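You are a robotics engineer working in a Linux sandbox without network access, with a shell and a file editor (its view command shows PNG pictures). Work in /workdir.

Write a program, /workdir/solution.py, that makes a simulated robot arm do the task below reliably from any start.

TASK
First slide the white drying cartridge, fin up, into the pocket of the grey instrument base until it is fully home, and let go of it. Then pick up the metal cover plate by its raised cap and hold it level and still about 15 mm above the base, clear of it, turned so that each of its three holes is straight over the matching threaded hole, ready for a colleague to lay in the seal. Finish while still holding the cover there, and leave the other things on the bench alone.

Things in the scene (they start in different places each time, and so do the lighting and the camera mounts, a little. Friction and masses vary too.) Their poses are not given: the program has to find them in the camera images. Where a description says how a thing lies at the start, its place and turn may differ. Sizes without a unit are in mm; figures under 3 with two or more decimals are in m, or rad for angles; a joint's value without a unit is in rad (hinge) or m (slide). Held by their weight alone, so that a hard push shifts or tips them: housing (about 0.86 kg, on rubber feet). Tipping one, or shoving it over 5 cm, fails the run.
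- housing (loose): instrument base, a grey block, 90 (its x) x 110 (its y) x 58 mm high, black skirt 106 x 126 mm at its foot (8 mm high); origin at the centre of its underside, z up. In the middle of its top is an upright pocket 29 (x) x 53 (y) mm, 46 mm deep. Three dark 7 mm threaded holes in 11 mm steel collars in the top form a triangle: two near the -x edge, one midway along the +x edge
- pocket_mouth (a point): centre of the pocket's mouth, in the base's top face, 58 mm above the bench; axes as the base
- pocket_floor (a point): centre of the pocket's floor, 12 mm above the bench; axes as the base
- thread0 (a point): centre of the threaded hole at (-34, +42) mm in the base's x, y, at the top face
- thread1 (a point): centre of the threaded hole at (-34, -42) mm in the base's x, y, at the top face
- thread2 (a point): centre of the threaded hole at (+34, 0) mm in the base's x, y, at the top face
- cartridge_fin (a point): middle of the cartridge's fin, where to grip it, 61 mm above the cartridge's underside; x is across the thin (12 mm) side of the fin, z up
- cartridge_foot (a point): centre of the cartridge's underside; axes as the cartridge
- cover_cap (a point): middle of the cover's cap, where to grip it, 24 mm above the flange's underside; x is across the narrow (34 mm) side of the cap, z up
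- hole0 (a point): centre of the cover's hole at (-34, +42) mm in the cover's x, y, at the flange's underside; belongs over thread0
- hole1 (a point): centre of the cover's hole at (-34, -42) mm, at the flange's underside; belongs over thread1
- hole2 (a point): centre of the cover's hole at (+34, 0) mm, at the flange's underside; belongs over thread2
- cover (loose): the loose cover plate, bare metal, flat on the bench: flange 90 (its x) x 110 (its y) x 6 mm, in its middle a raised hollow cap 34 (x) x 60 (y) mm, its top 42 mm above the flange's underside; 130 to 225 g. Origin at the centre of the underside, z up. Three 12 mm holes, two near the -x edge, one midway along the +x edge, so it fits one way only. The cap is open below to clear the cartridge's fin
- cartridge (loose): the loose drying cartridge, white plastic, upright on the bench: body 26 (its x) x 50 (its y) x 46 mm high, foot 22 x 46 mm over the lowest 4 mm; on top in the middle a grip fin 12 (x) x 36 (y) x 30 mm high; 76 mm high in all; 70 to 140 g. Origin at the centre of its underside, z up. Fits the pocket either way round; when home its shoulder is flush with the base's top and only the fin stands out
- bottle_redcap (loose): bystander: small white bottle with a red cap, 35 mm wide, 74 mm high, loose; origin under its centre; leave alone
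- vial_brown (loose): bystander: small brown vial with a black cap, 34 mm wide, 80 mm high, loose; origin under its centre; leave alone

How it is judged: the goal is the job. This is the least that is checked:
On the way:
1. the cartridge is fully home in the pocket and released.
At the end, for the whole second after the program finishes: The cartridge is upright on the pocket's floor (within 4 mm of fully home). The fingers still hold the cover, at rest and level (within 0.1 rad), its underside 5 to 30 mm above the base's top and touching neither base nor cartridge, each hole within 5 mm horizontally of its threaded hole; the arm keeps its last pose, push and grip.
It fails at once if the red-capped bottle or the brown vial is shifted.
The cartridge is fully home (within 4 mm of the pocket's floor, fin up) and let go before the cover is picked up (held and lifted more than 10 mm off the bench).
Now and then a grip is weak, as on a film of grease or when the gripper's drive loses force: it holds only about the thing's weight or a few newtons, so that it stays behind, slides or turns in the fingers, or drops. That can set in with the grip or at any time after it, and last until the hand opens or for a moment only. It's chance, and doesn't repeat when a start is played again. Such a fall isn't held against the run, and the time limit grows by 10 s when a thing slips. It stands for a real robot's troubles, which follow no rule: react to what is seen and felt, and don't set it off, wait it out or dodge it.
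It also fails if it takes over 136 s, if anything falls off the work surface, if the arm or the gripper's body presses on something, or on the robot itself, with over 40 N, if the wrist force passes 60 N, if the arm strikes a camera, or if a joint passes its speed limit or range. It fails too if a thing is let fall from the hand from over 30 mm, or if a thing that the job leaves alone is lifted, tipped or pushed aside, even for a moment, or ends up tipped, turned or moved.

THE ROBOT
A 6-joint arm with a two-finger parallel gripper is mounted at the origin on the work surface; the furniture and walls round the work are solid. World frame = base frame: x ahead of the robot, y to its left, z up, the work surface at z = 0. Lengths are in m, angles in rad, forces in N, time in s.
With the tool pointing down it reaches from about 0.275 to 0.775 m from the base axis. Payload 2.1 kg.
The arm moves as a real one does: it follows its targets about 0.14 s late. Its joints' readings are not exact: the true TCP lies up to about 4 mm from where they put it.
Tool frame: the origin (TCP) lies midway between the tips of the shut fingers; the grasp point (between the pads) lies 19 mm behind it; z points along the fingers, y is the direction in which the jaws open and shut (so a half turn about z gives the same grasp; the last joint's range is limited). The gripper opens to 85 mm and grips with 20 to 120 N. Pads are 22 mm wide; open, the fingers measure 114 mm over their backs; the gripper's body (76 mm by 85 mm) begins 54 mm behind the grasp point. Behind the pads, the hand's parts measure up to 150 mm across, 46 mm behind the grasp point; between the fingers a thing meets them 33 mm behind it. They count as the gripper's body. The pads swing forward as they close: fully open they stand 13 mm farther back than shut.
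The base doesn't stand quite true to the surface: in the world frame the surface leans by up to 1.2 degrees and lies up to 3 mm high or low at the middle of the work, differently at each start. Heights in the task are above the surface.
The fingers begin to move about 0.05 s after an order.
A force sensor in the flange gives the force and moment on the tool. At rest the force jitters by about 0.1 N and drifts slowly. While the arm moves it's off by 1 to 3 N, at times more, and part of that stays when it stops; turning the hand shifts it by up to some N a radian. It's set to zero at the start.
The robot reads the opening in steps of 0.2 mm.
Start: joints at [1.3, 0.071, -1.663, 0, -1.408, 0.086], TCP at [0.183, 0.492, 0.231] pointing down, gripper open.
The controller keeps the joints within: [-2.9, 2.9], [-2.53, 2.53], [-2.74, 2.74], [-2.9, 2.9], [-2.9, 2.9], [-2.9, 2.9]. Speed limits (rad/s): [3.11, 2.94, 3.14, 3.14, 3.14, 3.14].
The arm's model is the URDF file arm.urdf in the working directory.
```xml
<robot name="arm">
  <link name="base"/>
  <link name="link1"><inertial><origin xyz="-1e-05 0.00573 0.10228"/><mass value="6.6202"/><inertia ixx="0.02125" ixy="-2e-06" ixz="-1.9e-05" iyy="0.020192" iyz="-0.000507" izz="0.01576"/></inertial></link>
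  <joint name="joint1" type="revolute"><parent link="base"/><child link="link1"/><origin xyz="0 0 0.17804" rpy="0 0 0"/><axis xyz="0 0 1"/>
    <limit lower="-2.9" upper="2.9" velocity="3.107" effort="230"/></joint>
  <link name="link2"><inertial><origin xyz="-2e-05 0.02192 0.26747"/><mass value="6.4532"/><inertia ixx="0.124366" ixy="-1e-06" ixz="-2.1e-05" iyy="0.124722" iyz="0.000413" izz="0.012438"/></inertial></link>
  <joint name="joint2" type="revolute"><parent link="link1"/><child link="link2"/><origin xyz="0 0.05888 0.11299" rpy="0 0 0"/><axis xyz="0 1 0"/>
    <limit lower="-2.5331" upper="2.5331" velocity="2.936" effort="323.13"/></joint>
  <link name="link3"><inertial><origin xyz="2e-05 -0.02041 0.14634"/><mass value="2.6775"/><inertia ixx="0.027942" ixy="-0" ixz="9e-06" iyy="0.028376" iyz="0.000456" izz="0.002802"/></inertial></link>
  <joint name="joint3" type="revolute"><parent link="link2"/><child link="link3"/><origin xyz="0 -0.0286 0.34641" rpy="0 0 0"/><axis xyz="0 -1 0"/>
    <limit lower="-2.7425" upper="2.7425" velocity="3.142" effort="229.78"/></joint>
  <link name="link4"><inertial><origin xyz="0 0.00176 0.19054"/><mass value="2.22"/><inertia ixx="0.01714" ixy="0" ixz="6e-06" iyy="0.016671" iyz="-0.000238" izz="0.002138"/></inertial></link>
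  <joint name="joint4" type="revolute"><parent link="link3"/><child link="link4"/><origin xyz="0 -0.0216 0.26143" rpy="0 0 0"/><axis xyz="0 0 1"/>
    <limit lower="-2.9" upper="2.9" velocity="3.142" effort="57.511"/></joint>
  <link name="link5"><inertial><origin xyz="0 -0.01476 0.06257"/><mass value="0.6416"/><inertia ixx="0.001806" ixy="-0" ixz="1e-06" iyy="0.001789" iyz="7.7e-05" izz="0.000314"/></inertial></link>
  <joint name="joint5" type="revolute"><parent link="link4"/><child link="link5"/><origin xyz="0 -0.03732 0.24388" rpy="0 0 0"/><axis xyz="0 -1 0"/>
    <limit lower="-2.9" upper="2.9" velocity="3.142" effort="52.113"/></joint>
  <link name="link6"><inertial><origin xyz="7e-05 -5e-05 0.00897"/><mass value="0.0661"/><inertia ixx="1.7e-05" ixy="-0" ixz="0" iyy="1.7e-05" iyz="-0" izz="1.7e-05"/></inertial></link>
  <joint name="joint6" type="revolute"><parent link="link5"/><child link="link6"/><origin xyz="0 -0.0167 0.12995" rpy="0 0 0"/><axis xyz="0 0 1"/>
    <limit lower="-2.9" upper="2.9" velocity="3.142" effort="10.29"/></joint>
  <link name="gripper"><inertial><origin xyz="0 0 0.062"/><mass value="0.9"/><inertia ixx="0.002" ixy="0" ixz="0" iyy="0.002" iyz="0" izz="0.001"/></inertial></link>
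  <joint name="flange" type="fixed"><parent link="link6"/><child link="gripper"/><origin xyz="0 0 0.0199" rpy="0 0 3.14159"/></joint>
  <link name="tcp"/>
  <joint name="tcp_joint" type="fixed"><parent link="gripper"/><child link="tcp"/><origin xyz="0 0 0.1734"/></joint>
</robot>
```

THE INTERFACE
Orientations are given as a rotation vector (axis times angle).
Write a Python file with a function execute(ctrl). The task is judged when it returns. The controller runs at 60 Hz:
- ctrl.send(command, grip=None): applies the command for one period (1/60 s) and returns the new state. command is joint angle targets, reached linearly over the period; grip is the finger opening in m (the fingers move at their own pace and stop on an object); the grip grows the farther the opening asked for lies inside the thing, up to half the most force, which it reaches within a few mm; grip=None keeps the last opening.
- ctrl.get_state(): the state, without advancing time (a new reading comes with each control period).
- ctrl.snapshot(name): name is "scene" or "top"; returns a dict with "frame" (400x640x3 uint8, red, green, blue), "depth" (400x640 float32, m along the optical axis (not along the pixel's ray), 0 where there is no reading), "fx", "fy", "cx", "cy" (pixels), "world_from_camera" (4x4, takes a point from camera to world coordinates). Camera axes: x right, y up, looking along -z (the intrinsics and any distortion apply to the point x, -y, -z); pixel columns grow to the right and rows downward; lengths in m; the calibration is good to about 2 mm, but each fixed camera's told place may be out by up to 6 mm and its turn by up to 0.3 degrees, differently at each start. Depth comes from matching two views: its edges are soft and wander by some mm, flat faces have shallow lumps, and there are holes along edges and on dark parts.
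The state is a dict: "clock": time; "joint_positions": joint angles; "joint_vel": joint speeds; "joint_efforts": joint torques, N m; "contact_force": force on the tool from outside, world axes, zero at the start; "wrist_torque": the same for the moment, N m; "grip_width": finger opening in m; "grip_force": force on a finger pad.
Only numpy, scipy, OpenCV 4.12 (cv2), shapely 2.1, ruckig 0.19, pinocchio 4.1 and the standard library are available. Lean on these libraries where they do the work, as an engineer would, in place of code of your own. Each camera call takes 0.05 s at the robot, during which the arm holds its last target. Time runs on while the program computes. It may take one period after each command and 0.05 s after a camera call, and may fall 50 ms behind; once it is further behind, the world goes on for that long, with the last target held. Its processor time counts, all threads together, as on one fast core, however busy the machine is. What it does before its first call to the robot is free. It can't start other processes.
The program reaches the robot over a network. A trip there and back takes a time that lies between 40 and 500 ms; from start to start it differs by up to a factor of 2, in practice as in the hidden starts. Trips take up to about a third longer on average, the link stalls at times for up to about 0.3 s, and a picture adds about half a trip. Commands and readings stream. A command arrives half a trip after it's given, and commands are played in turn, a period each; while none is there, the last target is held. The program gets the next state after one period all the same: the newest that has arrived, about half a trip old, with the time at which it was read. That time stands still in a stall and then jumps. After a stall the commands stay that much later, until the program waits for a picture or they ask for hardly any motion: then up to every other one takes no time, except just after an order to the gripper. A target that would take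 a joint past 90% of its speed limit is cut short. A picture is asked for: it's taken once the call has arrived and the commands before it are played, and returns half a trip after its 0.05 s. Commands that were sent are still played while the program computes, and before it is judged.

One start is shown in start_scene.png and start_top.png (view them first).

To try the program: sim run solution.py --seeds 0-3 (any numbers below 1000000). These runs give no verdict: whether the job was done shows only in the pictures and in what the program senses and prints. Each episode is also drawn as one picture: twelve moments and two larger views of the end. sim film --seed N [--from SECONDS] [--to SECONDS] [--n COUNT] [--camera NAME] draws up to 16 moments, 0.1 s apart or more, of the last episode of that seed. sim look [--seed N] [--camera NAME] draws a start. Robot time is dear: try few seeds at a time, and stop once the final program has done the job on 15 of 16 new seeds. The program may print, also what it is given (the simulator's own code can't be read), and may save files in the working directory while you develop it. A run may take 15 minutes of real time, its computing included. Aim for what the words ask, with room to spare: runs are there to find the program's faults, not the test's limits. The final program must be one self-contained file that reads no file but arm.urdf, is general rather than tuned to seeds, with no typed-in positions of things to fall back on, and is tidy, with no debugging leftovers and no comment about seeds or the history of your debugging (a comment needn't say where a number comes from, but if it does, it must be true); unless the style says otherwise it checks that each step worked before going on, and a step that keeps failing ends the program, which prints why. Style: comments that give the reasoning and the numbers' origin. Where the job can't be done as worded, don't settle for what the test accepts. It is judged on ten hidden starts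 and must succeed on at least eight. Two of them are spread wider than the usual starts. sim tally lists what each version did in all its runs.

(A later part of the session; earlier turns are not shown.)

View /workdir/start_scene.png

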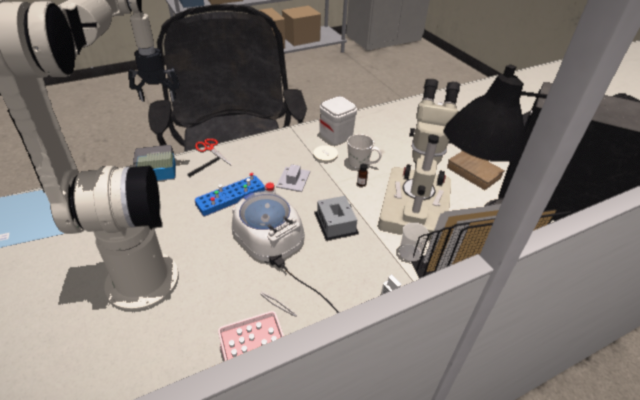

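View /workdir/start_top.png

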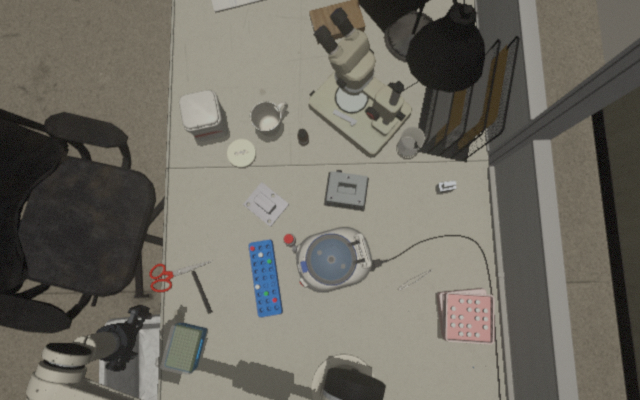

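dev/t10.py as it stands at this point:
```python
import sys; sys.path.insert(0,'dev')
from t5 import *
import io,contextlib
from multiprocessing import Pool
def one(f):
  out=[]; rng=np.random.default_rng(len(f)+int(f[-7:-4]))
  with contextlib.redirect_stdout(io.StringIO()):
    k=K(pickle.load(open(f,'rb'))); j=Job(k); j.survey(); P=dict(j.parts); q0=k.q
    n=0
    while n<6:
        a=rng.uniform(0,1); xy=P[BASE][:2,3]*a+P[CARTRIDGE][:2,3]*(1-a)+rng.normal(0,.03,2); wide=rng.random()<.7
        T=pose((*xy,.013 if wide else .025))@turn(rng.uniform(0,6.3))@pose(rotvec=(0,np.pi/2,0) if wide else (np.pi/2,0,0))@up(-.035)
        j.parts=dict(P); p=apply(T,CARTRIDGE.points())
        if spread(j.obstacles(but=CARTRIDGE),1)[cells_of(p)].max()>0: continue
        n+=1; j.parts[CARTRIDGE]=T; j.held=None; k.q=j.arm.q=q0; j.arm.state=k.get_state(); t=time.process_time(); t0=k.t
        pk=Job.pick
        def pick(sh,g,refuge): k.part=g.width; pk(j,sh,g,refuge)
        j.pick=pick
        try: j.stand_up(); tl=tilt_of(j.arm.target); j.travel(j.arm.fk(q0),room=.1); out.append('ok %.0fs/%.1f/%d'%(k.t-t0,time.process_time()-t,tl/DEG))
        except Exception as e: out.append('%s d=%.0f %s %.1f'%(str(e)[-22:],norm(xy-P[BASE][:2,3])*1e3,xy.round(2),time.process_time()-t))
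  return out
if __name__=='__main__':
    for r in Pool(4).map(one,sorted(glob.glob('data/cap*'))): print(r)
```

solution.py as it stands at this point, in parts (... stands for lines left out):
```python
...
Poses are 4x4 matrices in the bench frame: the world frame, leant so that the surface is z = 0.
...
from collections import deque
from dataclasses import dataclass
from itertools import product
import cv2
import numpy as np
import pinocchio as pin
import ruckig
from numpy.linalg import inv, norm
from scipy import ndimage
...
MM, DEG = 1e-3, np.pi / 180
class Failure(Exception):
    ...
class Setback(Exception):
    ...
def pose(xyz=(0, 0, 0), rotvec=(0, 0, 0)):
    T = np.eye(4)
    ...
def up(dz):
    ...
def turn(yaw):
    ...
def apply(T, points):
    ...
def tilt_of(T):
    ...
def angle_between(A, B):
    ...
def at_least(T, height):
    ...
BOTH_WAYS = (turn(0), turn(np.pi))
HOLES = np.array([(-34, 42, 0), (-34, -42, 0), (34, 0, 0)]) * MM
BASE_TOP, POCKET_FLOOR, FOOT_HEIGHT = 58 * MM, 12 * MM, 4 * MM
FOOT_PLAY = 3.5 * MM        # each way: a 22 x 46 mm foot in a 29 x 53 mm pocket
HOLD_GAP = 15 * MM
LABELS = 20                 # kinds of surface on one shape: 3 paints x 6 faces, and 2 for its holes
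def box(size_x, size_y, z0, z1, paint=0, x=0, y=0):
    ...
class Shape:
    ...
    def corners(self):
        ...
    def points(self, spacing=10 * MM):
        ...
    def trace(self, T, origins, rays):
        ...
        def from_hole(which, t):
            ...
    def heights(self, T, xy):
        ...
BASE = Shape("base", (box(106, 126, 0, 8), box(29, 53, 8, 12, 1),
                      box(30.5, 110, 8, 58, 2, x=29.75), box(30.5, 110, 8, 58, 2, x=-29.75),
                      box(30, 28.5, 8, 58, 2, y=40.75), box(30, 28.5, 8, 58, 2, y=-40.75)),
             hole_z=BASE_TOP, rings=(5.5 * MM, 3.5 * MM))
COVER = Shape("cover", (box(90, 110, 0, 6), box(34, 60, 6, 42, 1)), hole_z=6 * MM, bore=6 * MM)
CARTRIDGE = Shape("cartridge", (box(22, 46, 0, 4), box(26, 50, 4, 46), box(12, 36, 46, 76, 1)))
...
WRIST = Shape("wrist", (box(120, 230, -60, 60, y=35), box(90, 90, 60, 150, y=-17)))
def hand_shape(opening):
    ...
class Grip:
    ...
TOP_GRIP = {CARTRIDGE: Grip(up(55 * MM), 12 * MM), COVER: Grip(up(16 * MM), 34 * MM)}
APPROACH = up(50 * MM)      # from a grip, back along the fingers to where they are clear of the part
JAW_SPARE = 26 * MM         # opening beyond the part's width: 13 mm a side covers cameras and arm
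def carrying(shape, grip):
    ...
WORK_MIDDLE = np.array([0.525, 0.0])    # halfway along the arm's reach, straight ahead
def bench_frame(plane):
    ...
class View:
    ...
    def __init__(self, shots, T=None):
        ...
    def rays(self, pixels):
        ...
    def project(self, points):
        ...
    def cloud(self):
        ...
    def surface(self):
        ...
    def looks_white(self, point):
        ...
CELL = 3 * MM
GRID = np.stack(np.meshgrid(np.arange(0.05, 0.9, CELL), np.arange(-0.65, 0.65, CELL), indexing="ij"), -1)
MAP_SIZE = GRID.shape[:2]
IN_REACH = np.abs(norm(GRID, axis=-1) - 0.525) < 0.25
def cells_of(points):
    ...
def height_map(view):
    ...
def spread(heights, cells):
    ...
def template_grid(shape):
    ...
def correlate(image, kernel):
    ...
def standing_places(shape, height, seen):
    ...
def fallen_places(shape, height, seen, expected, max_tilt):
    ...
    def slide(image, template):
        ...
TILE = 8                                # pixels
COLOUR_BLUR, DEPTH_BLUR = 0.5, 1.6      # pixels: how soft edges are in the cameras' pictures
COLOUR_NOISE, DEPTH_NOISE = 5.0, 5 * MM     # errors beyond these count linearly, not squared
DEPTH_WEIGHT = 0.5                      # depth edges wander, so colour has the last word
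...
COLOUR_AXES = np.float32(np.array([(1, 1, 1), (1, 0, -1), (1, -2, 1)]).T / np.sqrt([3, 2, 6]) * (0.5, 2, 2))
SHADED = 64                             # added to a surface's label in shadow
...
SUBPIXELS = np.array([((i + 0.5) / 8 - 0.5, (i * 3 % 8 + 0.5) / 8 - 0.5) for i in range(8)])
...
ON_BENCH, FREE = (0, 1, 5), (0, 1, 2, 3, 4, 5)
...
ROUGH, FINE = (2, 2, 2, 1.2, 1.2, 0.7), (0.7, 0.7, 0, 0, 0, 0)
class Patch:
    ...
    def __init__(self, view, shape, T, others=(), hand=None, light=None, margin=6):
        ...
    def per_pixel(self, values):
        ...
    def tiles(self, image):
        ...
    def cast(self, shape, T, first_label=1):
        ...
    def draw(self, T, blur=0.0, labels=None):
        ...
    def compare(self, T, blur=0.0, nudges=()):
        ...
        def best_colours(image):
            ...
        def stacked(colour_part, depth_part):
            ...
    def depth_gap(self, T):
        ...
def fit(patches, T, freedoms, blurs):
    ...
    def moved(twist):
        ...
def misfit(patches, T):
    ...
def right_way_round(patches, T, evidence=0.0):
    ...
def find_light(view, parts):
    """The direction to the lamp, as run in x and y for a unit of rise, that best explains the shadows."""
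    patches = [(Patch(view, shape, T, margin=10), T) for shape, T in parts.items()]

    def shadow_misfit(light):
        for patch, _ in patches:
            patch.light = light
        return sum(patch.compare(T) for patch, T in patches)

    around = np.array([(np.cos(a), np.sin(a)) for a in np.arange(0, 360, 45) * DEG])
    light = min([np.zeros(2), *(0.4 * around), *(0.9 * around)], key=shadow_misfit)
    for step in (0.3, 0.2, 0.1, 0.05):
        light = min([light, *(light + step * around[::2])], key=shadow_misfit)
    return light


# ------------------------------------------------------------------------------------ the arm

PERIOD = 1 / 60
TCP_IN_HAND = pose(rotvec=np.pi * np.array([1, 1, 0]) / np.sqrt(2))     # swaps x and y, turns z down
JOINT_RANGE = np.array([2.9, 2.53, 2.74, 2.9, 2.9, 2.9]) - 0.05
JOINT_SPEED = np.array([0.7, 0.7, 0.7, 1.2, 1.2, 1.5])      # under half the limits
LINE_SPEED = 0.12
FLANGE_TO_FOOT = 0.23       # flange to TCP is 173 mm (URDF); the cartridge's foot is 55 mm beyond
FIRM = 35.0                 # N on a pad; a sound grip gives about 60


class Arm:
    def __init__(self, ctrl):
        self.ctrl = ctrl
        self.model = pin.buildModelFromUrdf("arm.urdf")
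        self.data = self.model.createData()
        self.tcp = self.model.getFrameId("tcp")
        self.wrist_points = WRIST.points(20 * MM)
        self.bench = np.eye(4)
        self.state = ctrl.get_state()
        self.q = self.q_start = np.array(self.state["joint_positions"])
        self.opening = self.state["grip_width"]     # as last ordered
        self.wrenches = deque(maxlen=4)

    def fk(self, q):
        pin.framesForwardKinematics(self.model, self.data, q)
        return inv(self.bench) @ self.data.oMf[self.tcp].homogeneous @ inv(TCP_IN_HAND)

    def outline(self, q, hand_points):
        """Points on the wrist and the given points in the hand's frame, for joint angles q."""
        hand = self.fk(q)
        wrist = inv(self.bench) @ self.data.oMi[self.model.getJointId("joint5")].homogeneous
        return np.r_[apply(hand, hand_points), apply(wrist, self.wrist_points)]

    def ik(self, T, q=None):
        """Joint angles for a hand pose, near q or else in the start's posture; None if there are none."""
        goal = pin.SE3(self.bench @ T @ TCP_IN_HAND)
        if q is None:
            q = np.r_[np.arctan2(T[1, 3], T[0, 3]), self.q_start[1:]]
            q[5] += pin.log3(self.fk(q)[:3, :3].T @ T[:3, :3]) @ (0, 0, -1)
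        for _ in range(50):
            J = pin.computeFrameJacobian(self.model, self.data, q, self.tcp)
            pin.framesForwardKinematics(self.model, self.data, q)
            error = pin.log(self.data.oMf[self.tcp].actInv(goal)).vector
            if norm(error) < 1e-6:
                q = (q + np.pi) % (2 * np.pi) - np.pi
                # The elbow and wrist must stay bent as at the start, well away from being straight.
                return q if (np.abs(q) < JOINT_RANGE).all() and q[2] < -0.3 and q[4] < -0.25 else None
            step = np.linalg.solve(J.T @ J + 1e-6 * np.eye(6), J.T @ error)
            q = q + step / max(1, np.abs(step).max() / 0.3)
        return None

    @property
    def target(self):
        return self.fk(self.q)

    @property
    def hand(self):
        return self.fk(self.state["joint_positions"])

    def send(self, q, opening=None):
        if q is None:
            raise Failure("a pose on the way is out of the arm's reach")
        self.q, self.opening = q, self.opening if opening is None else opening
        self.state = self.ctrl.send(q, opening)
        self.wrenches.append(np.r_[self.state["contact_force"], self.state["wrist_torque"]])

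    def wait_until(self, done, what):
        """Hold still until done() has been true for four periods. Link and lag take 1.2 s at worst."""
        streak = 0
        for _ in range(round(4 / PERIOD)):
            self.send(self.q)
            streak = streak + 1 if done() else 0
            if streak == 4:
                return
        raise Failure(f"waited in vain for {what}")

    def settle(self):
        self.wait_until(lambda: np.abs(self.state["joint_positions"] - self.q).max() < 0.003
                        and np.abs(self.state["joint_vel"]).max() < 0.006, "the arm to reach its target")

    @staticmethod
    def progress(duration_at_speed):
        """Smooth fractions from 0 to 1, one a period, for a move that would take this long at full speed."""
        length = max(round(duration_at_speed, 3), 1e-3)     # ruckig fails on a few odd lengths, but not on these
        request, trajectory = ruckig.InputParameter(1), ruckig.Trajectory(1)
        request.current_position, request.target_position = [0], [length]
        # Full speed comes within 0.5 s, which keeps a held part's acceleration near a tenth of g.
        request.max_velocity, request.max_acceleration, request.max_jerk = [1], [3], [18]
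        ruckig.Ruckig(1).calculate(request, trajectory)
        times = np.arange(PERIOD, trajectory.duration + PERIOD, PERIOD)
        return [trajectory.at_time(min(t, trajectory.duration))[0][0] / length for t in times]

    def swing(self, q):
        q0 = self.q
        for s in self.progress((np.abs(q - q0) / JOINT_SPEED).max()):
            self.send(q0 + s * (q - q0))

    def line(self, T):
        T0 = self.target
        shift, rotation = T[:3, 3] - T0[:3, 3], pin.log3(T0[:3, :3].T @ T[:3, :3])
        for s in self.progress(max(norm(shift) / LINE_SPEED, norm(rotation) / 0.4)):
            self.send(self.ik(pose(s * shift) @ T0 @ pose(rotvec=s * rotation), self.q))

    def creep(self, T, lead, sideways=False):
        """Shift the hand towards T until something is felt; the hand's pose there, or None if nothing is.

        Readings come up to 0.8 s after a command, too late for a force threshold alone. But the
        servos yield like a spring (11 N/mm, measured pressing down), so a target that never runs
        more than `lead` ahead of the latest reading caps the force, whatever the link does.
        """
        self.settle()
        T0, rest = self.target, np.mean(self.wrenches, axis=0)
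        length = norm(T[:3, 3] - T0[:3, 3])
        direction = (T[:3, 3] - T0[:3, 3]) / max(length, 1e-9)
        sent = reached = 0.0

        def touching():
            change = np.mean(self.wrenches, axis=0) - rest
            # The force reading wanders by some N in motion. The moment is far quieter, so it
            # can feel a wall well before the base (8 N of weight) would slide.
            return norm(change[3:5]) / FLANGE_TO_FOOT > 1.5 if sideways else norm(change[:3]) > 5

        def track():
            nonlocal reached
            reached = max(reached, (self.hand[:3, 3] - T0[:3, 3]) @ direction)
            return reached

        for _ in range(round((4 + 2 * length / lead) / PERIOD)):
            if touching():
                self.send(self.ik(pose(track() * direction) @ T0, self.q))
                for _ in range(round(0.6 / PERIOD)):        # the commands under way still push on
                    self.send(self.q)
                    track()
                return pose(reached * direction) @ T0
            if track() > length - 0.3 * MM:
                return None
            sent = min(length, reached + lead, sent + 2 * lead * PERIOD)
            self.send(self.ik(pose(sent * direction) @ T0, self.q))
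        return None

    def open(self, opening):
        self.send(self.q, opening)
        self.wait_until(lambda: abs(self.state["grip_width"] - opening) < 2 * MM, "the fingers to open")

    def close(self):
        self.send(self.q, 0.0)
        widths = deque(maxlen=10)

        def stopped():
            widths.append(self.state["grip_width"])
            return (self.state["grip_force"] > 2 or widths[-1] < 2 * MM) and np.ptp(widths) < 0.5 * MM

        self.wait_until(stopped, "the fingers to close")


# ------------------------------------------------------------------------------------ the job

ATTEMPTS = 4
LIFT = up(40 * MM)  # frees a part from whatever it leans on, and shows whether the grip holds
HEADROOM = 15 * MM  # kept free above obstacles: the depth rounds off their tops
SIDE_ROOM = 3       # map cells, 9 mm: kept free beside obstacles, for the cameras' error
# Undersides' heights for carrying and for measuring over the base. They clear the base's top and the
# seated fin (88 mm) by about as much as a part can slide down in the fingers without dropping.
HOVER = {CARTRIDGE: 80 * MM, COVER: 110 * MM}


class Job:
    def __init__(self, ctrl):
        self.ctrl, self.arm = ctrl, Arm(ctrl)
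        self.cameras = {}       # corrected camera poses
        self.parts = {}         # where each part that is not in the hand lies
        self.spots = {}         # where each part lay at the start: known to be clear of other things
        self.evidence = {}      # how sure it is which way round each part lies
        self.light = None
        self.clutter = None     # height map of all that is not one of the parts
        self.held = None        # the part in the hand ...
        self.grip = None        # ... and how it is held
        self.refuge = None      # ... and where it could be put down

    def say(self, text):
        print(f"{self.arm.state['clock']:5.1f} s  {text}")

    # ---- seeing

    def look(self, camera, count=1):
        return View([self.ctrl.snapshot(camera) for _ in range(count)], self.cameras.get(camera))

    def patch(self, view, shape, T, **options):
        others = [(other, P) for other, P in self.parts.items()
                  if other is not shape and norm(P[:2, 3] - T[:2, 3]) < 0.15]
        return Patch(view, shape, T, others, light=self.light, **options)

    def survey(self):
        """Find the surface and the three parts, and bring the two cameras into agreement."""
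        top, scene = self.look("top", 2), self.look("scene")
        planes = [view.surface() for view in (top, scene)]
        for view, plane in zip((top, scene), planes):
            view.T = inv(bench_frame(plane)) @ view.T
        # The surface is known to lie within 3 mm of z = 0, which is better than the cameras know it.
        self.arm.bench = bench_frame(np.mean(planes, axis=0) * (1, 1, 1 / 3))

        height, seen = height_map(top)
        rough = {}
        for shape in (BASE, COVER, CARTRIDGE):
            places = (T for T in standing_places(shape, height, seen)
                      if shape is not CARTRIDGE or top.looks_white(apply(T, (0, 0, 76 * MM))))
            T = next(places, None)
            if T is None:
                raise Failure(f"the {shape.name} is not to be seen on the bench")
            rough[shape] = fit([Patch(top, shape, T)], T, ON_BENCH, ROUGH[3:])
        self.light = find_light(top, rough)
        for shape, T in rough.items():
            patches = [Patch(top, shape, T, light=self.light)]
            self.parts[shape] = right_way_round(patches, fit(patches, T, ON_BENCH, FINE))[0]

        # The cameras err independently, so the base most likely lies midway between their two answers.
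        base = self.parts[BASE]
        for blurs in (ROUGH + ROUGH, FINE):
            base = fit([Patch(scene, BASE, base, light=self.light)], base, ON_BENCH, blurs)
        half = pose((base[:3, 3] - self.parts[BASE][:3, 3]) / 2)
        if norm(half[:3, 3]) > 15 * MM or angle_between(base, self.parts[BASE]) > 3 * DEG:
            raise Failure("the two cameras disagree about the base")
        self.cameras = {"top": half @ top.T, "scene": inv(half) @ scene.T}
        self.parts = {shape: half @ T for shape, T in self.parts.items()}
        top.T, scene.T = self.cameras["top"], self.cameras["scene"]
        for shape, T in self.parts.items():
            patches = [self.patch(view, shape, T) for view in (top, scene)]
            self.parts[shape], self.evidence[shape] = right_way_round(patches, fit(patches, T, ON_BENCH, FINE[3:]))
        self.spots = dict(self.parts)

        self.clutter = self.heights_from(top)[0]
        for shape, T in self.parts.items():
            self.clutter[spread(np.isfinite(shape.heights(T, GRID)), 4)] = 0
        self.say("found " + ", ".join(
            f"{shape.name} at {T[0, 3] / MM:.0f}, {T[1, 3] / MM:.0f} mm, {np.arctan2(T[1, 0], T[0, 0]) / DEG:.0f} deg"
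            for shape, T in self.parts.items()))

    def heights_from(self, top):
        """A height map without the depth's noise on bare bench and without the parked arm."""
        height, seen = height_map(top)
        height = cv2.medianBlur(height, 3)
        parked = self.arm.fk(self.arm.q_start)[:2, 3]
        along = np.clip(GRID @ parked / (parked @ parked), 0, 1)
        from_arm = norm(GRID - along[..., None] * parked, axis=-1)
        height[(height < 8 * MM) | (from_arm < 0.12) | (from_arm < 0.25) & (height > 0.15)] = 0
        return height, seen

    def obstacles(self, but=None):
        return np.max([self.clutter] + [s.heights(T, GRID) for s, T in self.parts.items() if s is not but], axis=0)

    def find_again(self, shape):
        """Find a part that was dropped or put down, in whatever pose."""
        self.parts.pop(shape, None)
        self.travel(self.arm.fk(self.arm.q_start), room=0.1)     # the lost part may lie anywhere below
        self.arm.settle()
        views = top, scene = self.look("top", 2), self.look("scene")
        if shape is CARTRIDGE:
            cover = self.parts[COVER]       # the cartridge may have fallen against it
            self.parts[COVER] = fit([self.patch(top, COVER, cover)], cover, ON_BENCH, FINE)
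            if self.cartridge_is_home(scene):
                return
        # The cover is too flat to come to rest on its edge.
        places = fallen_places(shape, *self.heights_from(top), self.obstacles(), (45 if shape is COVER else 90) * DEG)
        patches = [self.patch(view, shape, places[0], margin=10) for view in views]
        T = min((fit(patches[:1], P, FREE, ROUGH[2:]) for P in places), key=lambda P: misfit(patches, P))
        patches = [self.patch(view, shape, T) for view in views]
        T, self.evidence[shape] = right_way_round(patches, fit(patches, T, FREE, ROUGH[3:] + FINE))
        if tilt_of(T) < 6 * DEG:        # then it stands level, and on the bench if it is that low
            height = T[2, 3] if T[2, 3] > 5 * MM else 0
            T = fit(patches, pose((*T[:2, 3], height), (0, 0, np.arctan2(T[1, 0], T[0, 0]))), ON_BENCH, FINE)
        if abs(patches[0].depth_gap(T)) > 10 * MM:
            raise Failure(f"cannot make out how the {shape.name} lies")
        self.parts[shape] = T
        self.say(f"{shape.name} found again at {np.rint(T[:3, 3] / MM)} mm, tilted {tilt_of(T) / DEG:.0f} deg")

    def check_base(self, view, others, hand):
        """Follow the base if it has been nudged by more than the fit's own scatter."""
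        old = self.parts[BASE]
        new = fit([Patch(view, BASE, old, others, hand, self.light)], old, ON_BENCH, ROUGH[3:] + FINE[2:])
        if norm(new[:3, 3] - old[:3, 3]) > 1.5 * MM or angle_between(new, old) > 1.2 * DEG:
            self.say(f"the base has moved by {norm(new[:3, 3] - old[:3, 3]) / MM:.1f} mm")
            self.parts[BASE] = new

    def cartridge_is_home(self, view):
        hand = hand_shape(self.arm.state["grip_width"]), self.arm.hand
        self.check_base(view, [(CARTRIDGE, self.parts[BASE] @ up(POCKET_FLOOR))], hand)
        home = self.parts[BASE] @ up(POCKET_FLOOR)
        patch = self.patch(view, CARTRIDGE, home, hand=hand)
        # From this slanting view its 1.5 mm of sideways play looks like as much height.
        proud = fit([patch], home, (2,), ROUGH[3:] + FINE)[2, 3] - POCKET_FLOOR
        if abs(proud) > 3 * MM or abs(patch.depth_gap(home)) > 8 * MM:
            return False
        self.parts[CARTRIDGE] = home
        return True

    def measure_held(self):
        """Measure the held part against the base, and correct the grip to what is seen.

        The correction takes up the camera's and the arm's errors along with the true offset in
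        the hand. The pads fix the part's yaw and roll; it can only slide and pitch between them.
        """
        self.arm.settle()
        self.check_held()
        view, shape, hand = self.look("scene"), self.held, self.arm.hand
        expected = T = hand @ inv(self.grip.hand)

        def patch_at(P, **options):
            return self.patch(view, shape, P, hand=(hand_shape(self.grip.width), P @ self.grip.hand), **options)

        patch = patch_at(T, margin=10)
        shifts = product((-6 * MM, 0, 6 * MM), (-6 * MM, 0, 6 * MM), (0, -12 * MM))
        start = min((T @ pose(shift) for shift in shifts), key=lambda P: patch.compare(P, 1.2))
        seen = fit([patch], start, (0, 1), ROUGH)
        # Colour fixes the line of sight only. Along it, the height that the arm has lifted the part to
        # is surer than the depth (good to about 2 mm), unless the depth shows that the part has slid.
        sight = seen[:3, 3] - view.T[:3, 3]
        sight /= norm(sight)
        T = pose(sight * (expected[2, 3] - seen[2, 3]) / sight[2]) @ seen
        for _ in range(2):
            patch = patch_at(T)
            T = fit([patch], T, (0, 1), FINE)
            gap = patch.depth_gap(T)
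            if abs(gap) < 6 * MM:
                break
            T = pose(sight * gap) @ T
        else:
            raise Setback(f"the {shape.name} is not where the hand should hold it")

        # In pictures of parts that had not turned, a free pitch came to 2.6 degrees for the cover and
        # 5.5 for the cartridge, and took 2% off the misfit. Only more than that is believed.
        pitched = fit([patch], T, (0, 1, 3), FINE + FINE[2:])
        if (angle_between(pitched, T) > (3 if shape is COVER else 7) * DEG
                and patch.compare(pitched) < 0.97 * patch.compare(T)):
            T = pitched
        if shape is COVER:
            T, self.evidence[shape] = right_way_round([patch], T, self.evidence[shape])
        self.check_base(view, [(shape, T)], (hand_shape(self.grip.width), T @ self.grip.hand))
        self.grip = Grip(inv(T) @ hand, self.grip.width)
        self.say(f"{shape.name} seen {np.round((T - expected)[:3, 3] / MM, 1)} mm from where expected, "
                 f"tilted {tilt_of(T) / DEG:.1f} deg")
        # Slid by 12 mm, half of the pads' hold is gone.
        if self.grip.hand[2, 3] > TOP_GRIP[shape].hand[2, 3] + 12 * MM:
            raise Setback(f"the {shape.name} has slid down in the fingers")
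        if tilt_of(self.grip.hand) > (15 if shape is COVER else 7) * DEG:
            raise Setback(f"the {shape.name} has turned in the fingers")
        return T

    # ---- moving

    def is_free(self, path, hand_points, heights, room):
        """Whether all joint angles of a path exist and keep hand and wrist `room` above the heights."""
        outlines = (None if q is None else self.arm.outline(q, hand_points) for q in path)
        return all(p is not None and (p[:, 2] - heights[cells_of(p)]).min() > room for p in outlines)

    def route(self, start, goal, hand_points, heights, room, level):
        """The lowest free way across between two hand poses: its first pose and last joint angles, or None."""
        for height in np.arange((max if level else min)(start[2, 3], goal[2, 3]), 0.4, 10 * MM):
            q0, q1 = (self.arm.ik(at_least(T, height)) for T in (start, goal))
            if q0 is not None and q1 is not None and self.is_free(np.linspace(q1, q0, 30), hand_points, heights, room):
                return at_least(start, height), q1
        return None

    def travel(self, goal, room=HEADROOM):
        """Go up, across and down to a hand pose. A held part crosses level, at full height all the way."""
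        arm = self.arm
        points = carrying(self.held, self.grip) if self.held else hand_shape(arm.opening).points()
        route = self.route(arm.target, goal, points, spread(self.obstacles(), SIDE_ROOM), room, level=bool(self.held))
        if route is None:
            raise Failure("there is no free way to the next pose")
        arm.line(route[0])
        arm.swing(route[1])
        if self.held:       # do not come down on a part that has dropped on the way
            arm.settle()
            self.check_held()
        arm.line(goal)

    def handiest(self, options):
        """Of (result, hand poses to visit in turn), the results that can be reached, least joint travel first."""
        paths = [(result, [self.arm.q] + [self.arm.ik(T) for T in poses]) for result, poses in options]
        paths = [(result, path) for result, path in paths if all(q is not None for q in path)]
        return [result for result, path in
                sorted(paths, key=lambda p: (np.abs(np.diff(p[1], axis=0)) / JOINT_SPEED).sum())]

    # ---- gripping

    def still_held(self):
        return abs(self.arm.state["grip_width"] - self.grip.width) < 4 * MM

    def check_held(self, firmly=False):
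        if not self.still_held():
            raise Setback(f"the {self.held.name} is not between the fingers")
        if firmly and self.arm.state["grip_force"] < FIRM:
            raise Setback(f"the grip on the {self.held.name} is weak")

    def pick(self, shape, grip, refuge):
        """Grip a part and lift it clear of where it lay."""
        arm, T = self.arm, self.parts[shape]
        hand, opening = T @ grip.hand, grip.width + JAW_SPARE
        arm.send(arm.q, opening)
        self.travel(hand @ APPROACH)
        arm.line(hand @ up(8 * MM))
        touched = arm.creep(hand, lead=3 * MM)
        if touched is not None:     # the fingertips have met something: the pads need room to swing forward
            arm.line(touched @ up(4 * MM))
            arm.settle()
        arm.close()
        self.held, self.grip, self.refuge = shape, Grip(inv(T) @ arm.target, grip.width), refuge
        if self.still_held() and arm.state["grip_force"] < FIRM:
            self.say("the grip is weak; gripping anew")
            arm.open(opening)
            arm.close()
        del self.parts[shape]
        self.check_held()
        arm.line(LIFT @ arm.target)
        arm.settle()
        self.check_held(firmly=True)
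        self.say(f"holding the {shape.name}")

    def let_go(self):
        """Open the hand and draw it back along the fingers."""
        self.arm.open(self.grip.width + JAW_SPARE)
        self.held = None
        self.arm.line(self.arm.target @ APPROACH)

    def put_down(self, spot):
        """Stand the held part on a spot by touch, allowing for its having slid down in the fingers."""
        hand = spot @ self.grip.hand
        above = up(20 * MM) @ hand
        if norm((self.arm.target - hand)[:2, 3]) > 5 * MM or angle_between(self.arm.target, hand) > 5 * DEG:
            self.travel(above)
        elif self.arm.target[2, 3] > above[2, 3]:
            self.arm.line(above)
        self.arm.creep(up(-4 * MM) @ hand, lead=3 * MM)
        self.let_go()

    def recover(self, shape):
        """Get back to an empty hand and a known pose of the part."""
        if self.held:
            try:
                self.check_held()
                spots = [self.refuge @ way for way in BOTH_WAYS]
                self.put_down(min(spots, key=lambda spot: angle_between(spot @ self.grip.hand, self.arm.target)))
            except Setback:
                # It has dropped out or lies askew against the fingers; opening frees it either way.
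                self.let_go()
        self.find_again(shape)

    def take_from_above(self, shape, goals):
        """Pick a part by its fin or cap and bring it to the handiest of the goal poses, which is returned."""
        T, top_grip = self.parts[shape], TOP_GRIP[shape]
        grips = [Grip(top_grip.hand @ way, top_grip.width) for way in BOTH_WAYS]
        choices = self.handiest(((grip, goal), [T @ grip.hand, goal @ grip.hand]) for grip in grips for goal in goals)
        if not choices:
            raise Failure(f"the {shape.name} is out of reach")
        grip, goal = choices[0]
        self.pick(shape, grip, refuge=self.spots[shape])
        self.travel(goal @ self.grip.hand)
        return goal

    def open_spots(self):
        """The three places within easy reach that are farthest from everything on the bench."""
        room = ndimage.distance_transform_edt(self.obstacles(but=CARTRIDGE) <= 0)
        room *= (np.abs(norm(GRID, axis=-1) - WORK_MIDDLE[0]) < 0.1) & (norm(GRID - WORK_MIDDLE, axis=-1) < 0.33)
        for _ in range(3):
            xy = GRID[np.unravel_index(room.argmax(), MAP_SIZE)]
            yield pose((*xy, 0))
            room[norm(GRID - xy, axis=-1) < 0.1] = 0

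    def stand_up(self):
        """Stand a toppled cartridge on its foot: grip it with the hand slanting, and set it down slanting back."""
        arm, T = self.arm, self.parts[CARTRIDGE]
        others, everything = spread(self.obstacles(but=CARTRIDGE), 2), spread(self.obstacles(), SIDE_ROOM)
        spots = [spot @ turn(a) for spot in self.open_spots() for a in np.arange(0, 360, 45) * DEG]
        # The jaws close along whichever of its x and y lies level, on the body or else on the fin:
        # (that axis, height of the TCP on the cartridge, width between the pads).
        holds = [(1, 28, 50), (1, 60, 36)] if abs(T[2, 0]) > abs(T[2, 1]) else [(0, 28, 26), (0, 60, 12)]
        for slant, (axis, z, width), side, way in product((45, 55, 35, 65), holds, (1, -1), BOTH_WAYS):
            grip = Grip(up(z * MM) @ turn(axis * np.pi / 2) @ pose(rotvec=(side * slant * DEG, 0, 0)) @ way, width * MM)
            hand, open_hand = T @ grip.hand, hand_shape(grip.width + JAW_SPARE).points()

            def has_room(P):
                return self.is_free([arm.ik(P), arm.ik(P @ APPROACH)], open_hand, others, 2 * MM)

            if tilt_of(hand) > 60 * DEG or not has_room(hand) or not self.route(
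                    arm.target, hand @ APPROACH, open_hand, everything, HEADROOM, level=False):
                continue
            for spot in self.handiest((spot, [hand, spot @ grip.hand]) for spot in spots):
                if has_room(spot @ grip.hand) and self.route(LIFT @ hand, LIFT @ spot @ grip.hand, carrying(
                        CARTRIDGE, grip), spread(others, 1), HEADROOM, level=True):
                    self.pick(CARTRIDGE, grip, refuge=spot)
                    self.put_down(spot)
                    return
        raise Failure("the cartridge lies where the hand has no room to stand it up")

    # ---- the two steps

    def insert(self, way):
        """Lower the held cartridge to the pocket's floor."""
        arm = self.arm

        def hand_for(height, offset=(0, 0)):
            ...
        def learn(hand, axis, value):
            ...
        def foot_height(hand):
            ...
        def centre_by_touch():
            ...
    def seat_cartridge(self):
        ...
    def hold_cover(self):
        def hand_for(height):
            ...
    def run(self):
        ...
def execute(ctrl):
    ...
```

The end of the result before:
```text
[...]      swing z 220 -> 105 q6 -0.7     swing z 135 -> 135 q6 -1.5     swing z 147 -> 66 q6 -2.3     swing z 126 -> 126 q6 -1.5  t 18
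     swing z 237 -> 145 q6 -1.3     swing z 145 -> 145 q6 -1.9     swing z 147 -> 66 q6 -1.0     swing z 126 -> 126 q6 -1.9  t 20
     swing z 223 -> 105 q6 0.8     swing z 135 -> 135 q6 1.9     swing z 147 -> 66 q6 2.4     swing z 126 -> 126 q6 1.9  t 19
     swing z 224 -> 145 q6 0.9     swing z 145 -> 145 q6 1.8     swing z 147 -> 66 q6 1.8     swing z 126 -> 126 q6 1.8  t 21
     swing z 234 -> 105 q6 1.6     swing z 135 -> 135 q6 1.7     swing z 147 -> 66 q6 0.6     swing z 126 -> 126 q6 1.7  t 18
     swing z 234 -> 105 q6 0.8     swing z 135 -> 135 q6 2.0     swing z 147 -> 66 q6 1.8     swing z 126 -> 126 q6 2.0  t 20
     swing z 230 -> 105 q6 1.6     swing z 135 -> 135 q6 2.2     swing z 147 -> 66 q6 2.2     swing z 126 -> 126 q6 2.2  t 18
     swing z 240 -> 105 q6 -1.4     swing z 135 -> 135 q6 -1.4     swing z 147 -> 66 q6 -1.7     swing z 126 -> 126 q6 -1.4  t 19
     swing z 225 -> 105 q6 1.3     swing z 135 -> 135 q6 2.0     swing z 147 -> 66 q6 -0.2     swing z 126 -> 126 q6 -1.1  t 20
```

```bash
cd /workdir; python - <<'E'
s=open('solution.py').read()
a=s.index("    def stand_up"); b=s.index("    # ---- the two steps")
s=s[:a]+'''    def side_moves(self, T, slants, spots):
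        """The (grip, spot) pairs by which the cartridge, lying at T, can be moved without touching anything.

        The slant is the angle between the fingers and the cartridge's own axis.
        """
        arm, others = self.arm, spread(self.obstacles(but=CARTRIDGE), 2)
        everything = spread(np.maximum(others, CARTRIDGE.heights(T, GRID)), 1)
        # The jaws close along whichever of its x and y lies level, on the body or else on the fin:
        # (that axis, height of the TCP on the cartridge, width between the pads).
        holds = [(1, 28, 50), (1, 60, 36)] if abs(T[2, 0]) > abs(T[2, 1]) else [(0, 28, 26), (0, 60, 12)]
        for slant, (axis, z, width), side, way in product(slants, holds, (1, -1), BOTH_WAYS):
            grip = Grip(up(z * MM) @ turn(axis * np.pi / 2) @ pose(rotvec=(side * slant * DEG, 0, 0)) @ way, width * MM)
            hand, open_hand = T @ grip.hand, hand_shape(grip.width + JAW_SPARE).points()

            def has_room(P):
                return self.is_free([arm.ik(P), arm.ik(P @ APPROACH)], open_hand, others, 2 * MM)

            if tilt_of(hand) > 60 * DEG or not has_room(hand) or not self.route(
                    arm.target, hand @ APPROACH, open_hand, everything, HEADROOM, level=False):
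                continue
            for spot in self.handiest((spot, [hand, spot @ grip.hand]) for spot in spots):
                if has_room(spot @ grip.hand) and self.route(LIFT @ hand, LIFT @ spot @ grip.hand, carrying(
                        CARTRIDGE, grip), spread(others, 1), HEADROOM, level=True):
                    yield grip, spot

    def stand_up(self):
        """Stand a toppled cartridge on its foot: grip it with the hand slanting, and set it down slanting back."""
        T = self.parts[CARTRIDGE]
        spots = [spot @ turn(a) for spot in self.open_spots() for a in np.arange(0, 360, 45) * DEG]

        def way_up(P):
            return next(self.side_moves(P, (45, 55, 35, 65), spots), None)

        def move(grip, spot):
            self.pick(CARTRIDGE, grip, refuge=spot)
            self.put_down(spot)
            self.parts[CARTRIDGE] = spot

        plan = way_up(T)
        if plan is None:        # no room to slant the hand here: first lay it in the open, gripped from straight above
            axis = np.abs(T[2, :2]).argmax()
            side = np.sign(T[2, axis])
            lying = up((13 * MM, 25 * MM)[axis]) @ pose(rotvec=np.array([(0, -90, 0), (90, 0, 0)][axis]) * side * DEG)
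            for grip, spot in self.side_moves(T, (90,), [spot @ lying @ up(-38 * MM) for spot in spots]):
                plan = way_up(spot)
                if plan:
                    move(grip, spot)
                    break
            else:
                raise Failure("the cartridge lies where the hand has no room to stand it up")
        move(*plan)

'''+s[b:]
open('solution.py','w').write(s)
E
OMP_NUM_THREADS=1 python dev/t10.py; awk 'length>120' solution.py
```

```text
['ok 19s/0.5/55', 'ok 16s/0.4/45', 'ok 18s/0.3/45', 'ok 16s/0.3/45', 'ok 18s/0.3/44', 'ok 18s/0.3/34']
['no room to stand it up d=110 [0.54 0.15] 0.2', 'ok 17s/0.4/44', 'ok 18s/0.4/54', 'ok 30s/0.7/45', 'ok 18s/0.6/64', 'ok 18s/0.5/45']
['ok 16s/0.3/45', 'ok 18s/0.4/64', 'ok 18s/0.3/45', 'ok 18s/0.4/45', 'ok 17s/0.4/54', 'ok 21s/0.6/55']
['ok 20s/0.4/45', 'ok 17s/0.4/45', 'ok 17s/0.5/54', 'ok 17s/0.4/45', 'ok 19s/0.3/45', 'ok 18s/0.3/44']
['no room to stand it up d=206 [ 0.61 -0.24] 0.2', 'ok 21s/0.5/44', 'ok 31s/0.8/55', 'ok 22s/0.6/65', 'no room to stand it up d=202 [ 0.63 -0.22] 0.2', 'ok 32s/1.0/54']
['ok 17s/0.4/45', 'ok 17s/0.3/44', 'ok 18s/0.4/55', 'ok 18s/0.4/54', 'no room to stand it up d=98 [0.59 0.23] 0.1', 'ok 18s/0.3/64']
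['ok 18s/0.6/65', 'ok 18s/0.3/54', 'ok 16s/0.4/45', 'ok 17s/0.4/45', 'ok 17s/0.5/65', 'no room to stand it up d=105 [0.57 0.27] 0.2']
['ok 16s/0.4/45', 'no room to stand it up d=159 [0.49 0.04] 0.2', 'ok 17s/0.4/45', 'ok 16s/0.4/45', 'ok 16s/0.4/45', 'no room to stand it up d=213 [0.49 0.1 ] 0.2']
['ok 19s/0.4/55', 'ok 22s/0.5/44', 'ok 34s/0.9/54', 'no room to stand it up d=190 [ 0.61 -0.29] 0.2', 'ok 19s/0.4/45', 'ok 19s/0.4/55']
['ok 33s/1.0/55', 'ok 31s/1.2/54', 'no room to stand it up d=129 [ 0.5  -0.11] 0.2', 'ok 19s/0.5/64', 'ok 21s/0.4/45', 'ok 31s/0.6/45']
['ok 35s/1.0/64', 'ok 19s/0.4/55', 'ok 33s/1.1/65', 'ok 19s/0.5/55', 'ok 32s/0.8/65', 'ok 19s/0.5/55']
['ok 16s/0.5/65', 'ok 17s/0.4/45', 'ok 17s/0.4/45', 'ok 18s/0.5/55', 'ok 17s/0.4/44', 'ok 18s/0.5/45']
['ok 22s/0.5/65', 'ok 21s/0.4/64', 'ok 23s/0.5/65', 'ok 34s/0.9/55', 'ok 19s/0.5/55', 'ok 19s/0.4/55']
['ok 21s/0.5/45', 'ok 17s/0.4/55', 'ok 20s/0.4/45', 'ok 23s/0.5/55', 'ok 18s/0.5/45', 'ok 21s/0.6/65']
['ok 32s/0.8/65', 'ok 31s/0.6/65', 'ok 35s/0.7/64', 'ok 20s/0.3/55', 'ok 22s/0.4/65', 'ok 22s/0.3/44']
['ok 23s/0.5/65', 'no room to stand it up d=102 [ 0.54 -0.06] 0.2', 'ok 21s/0.5/45', 'ok 31s/0.8/65', 'ok 21s/0.5/64', 'ok 22s/0.6/65']
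```

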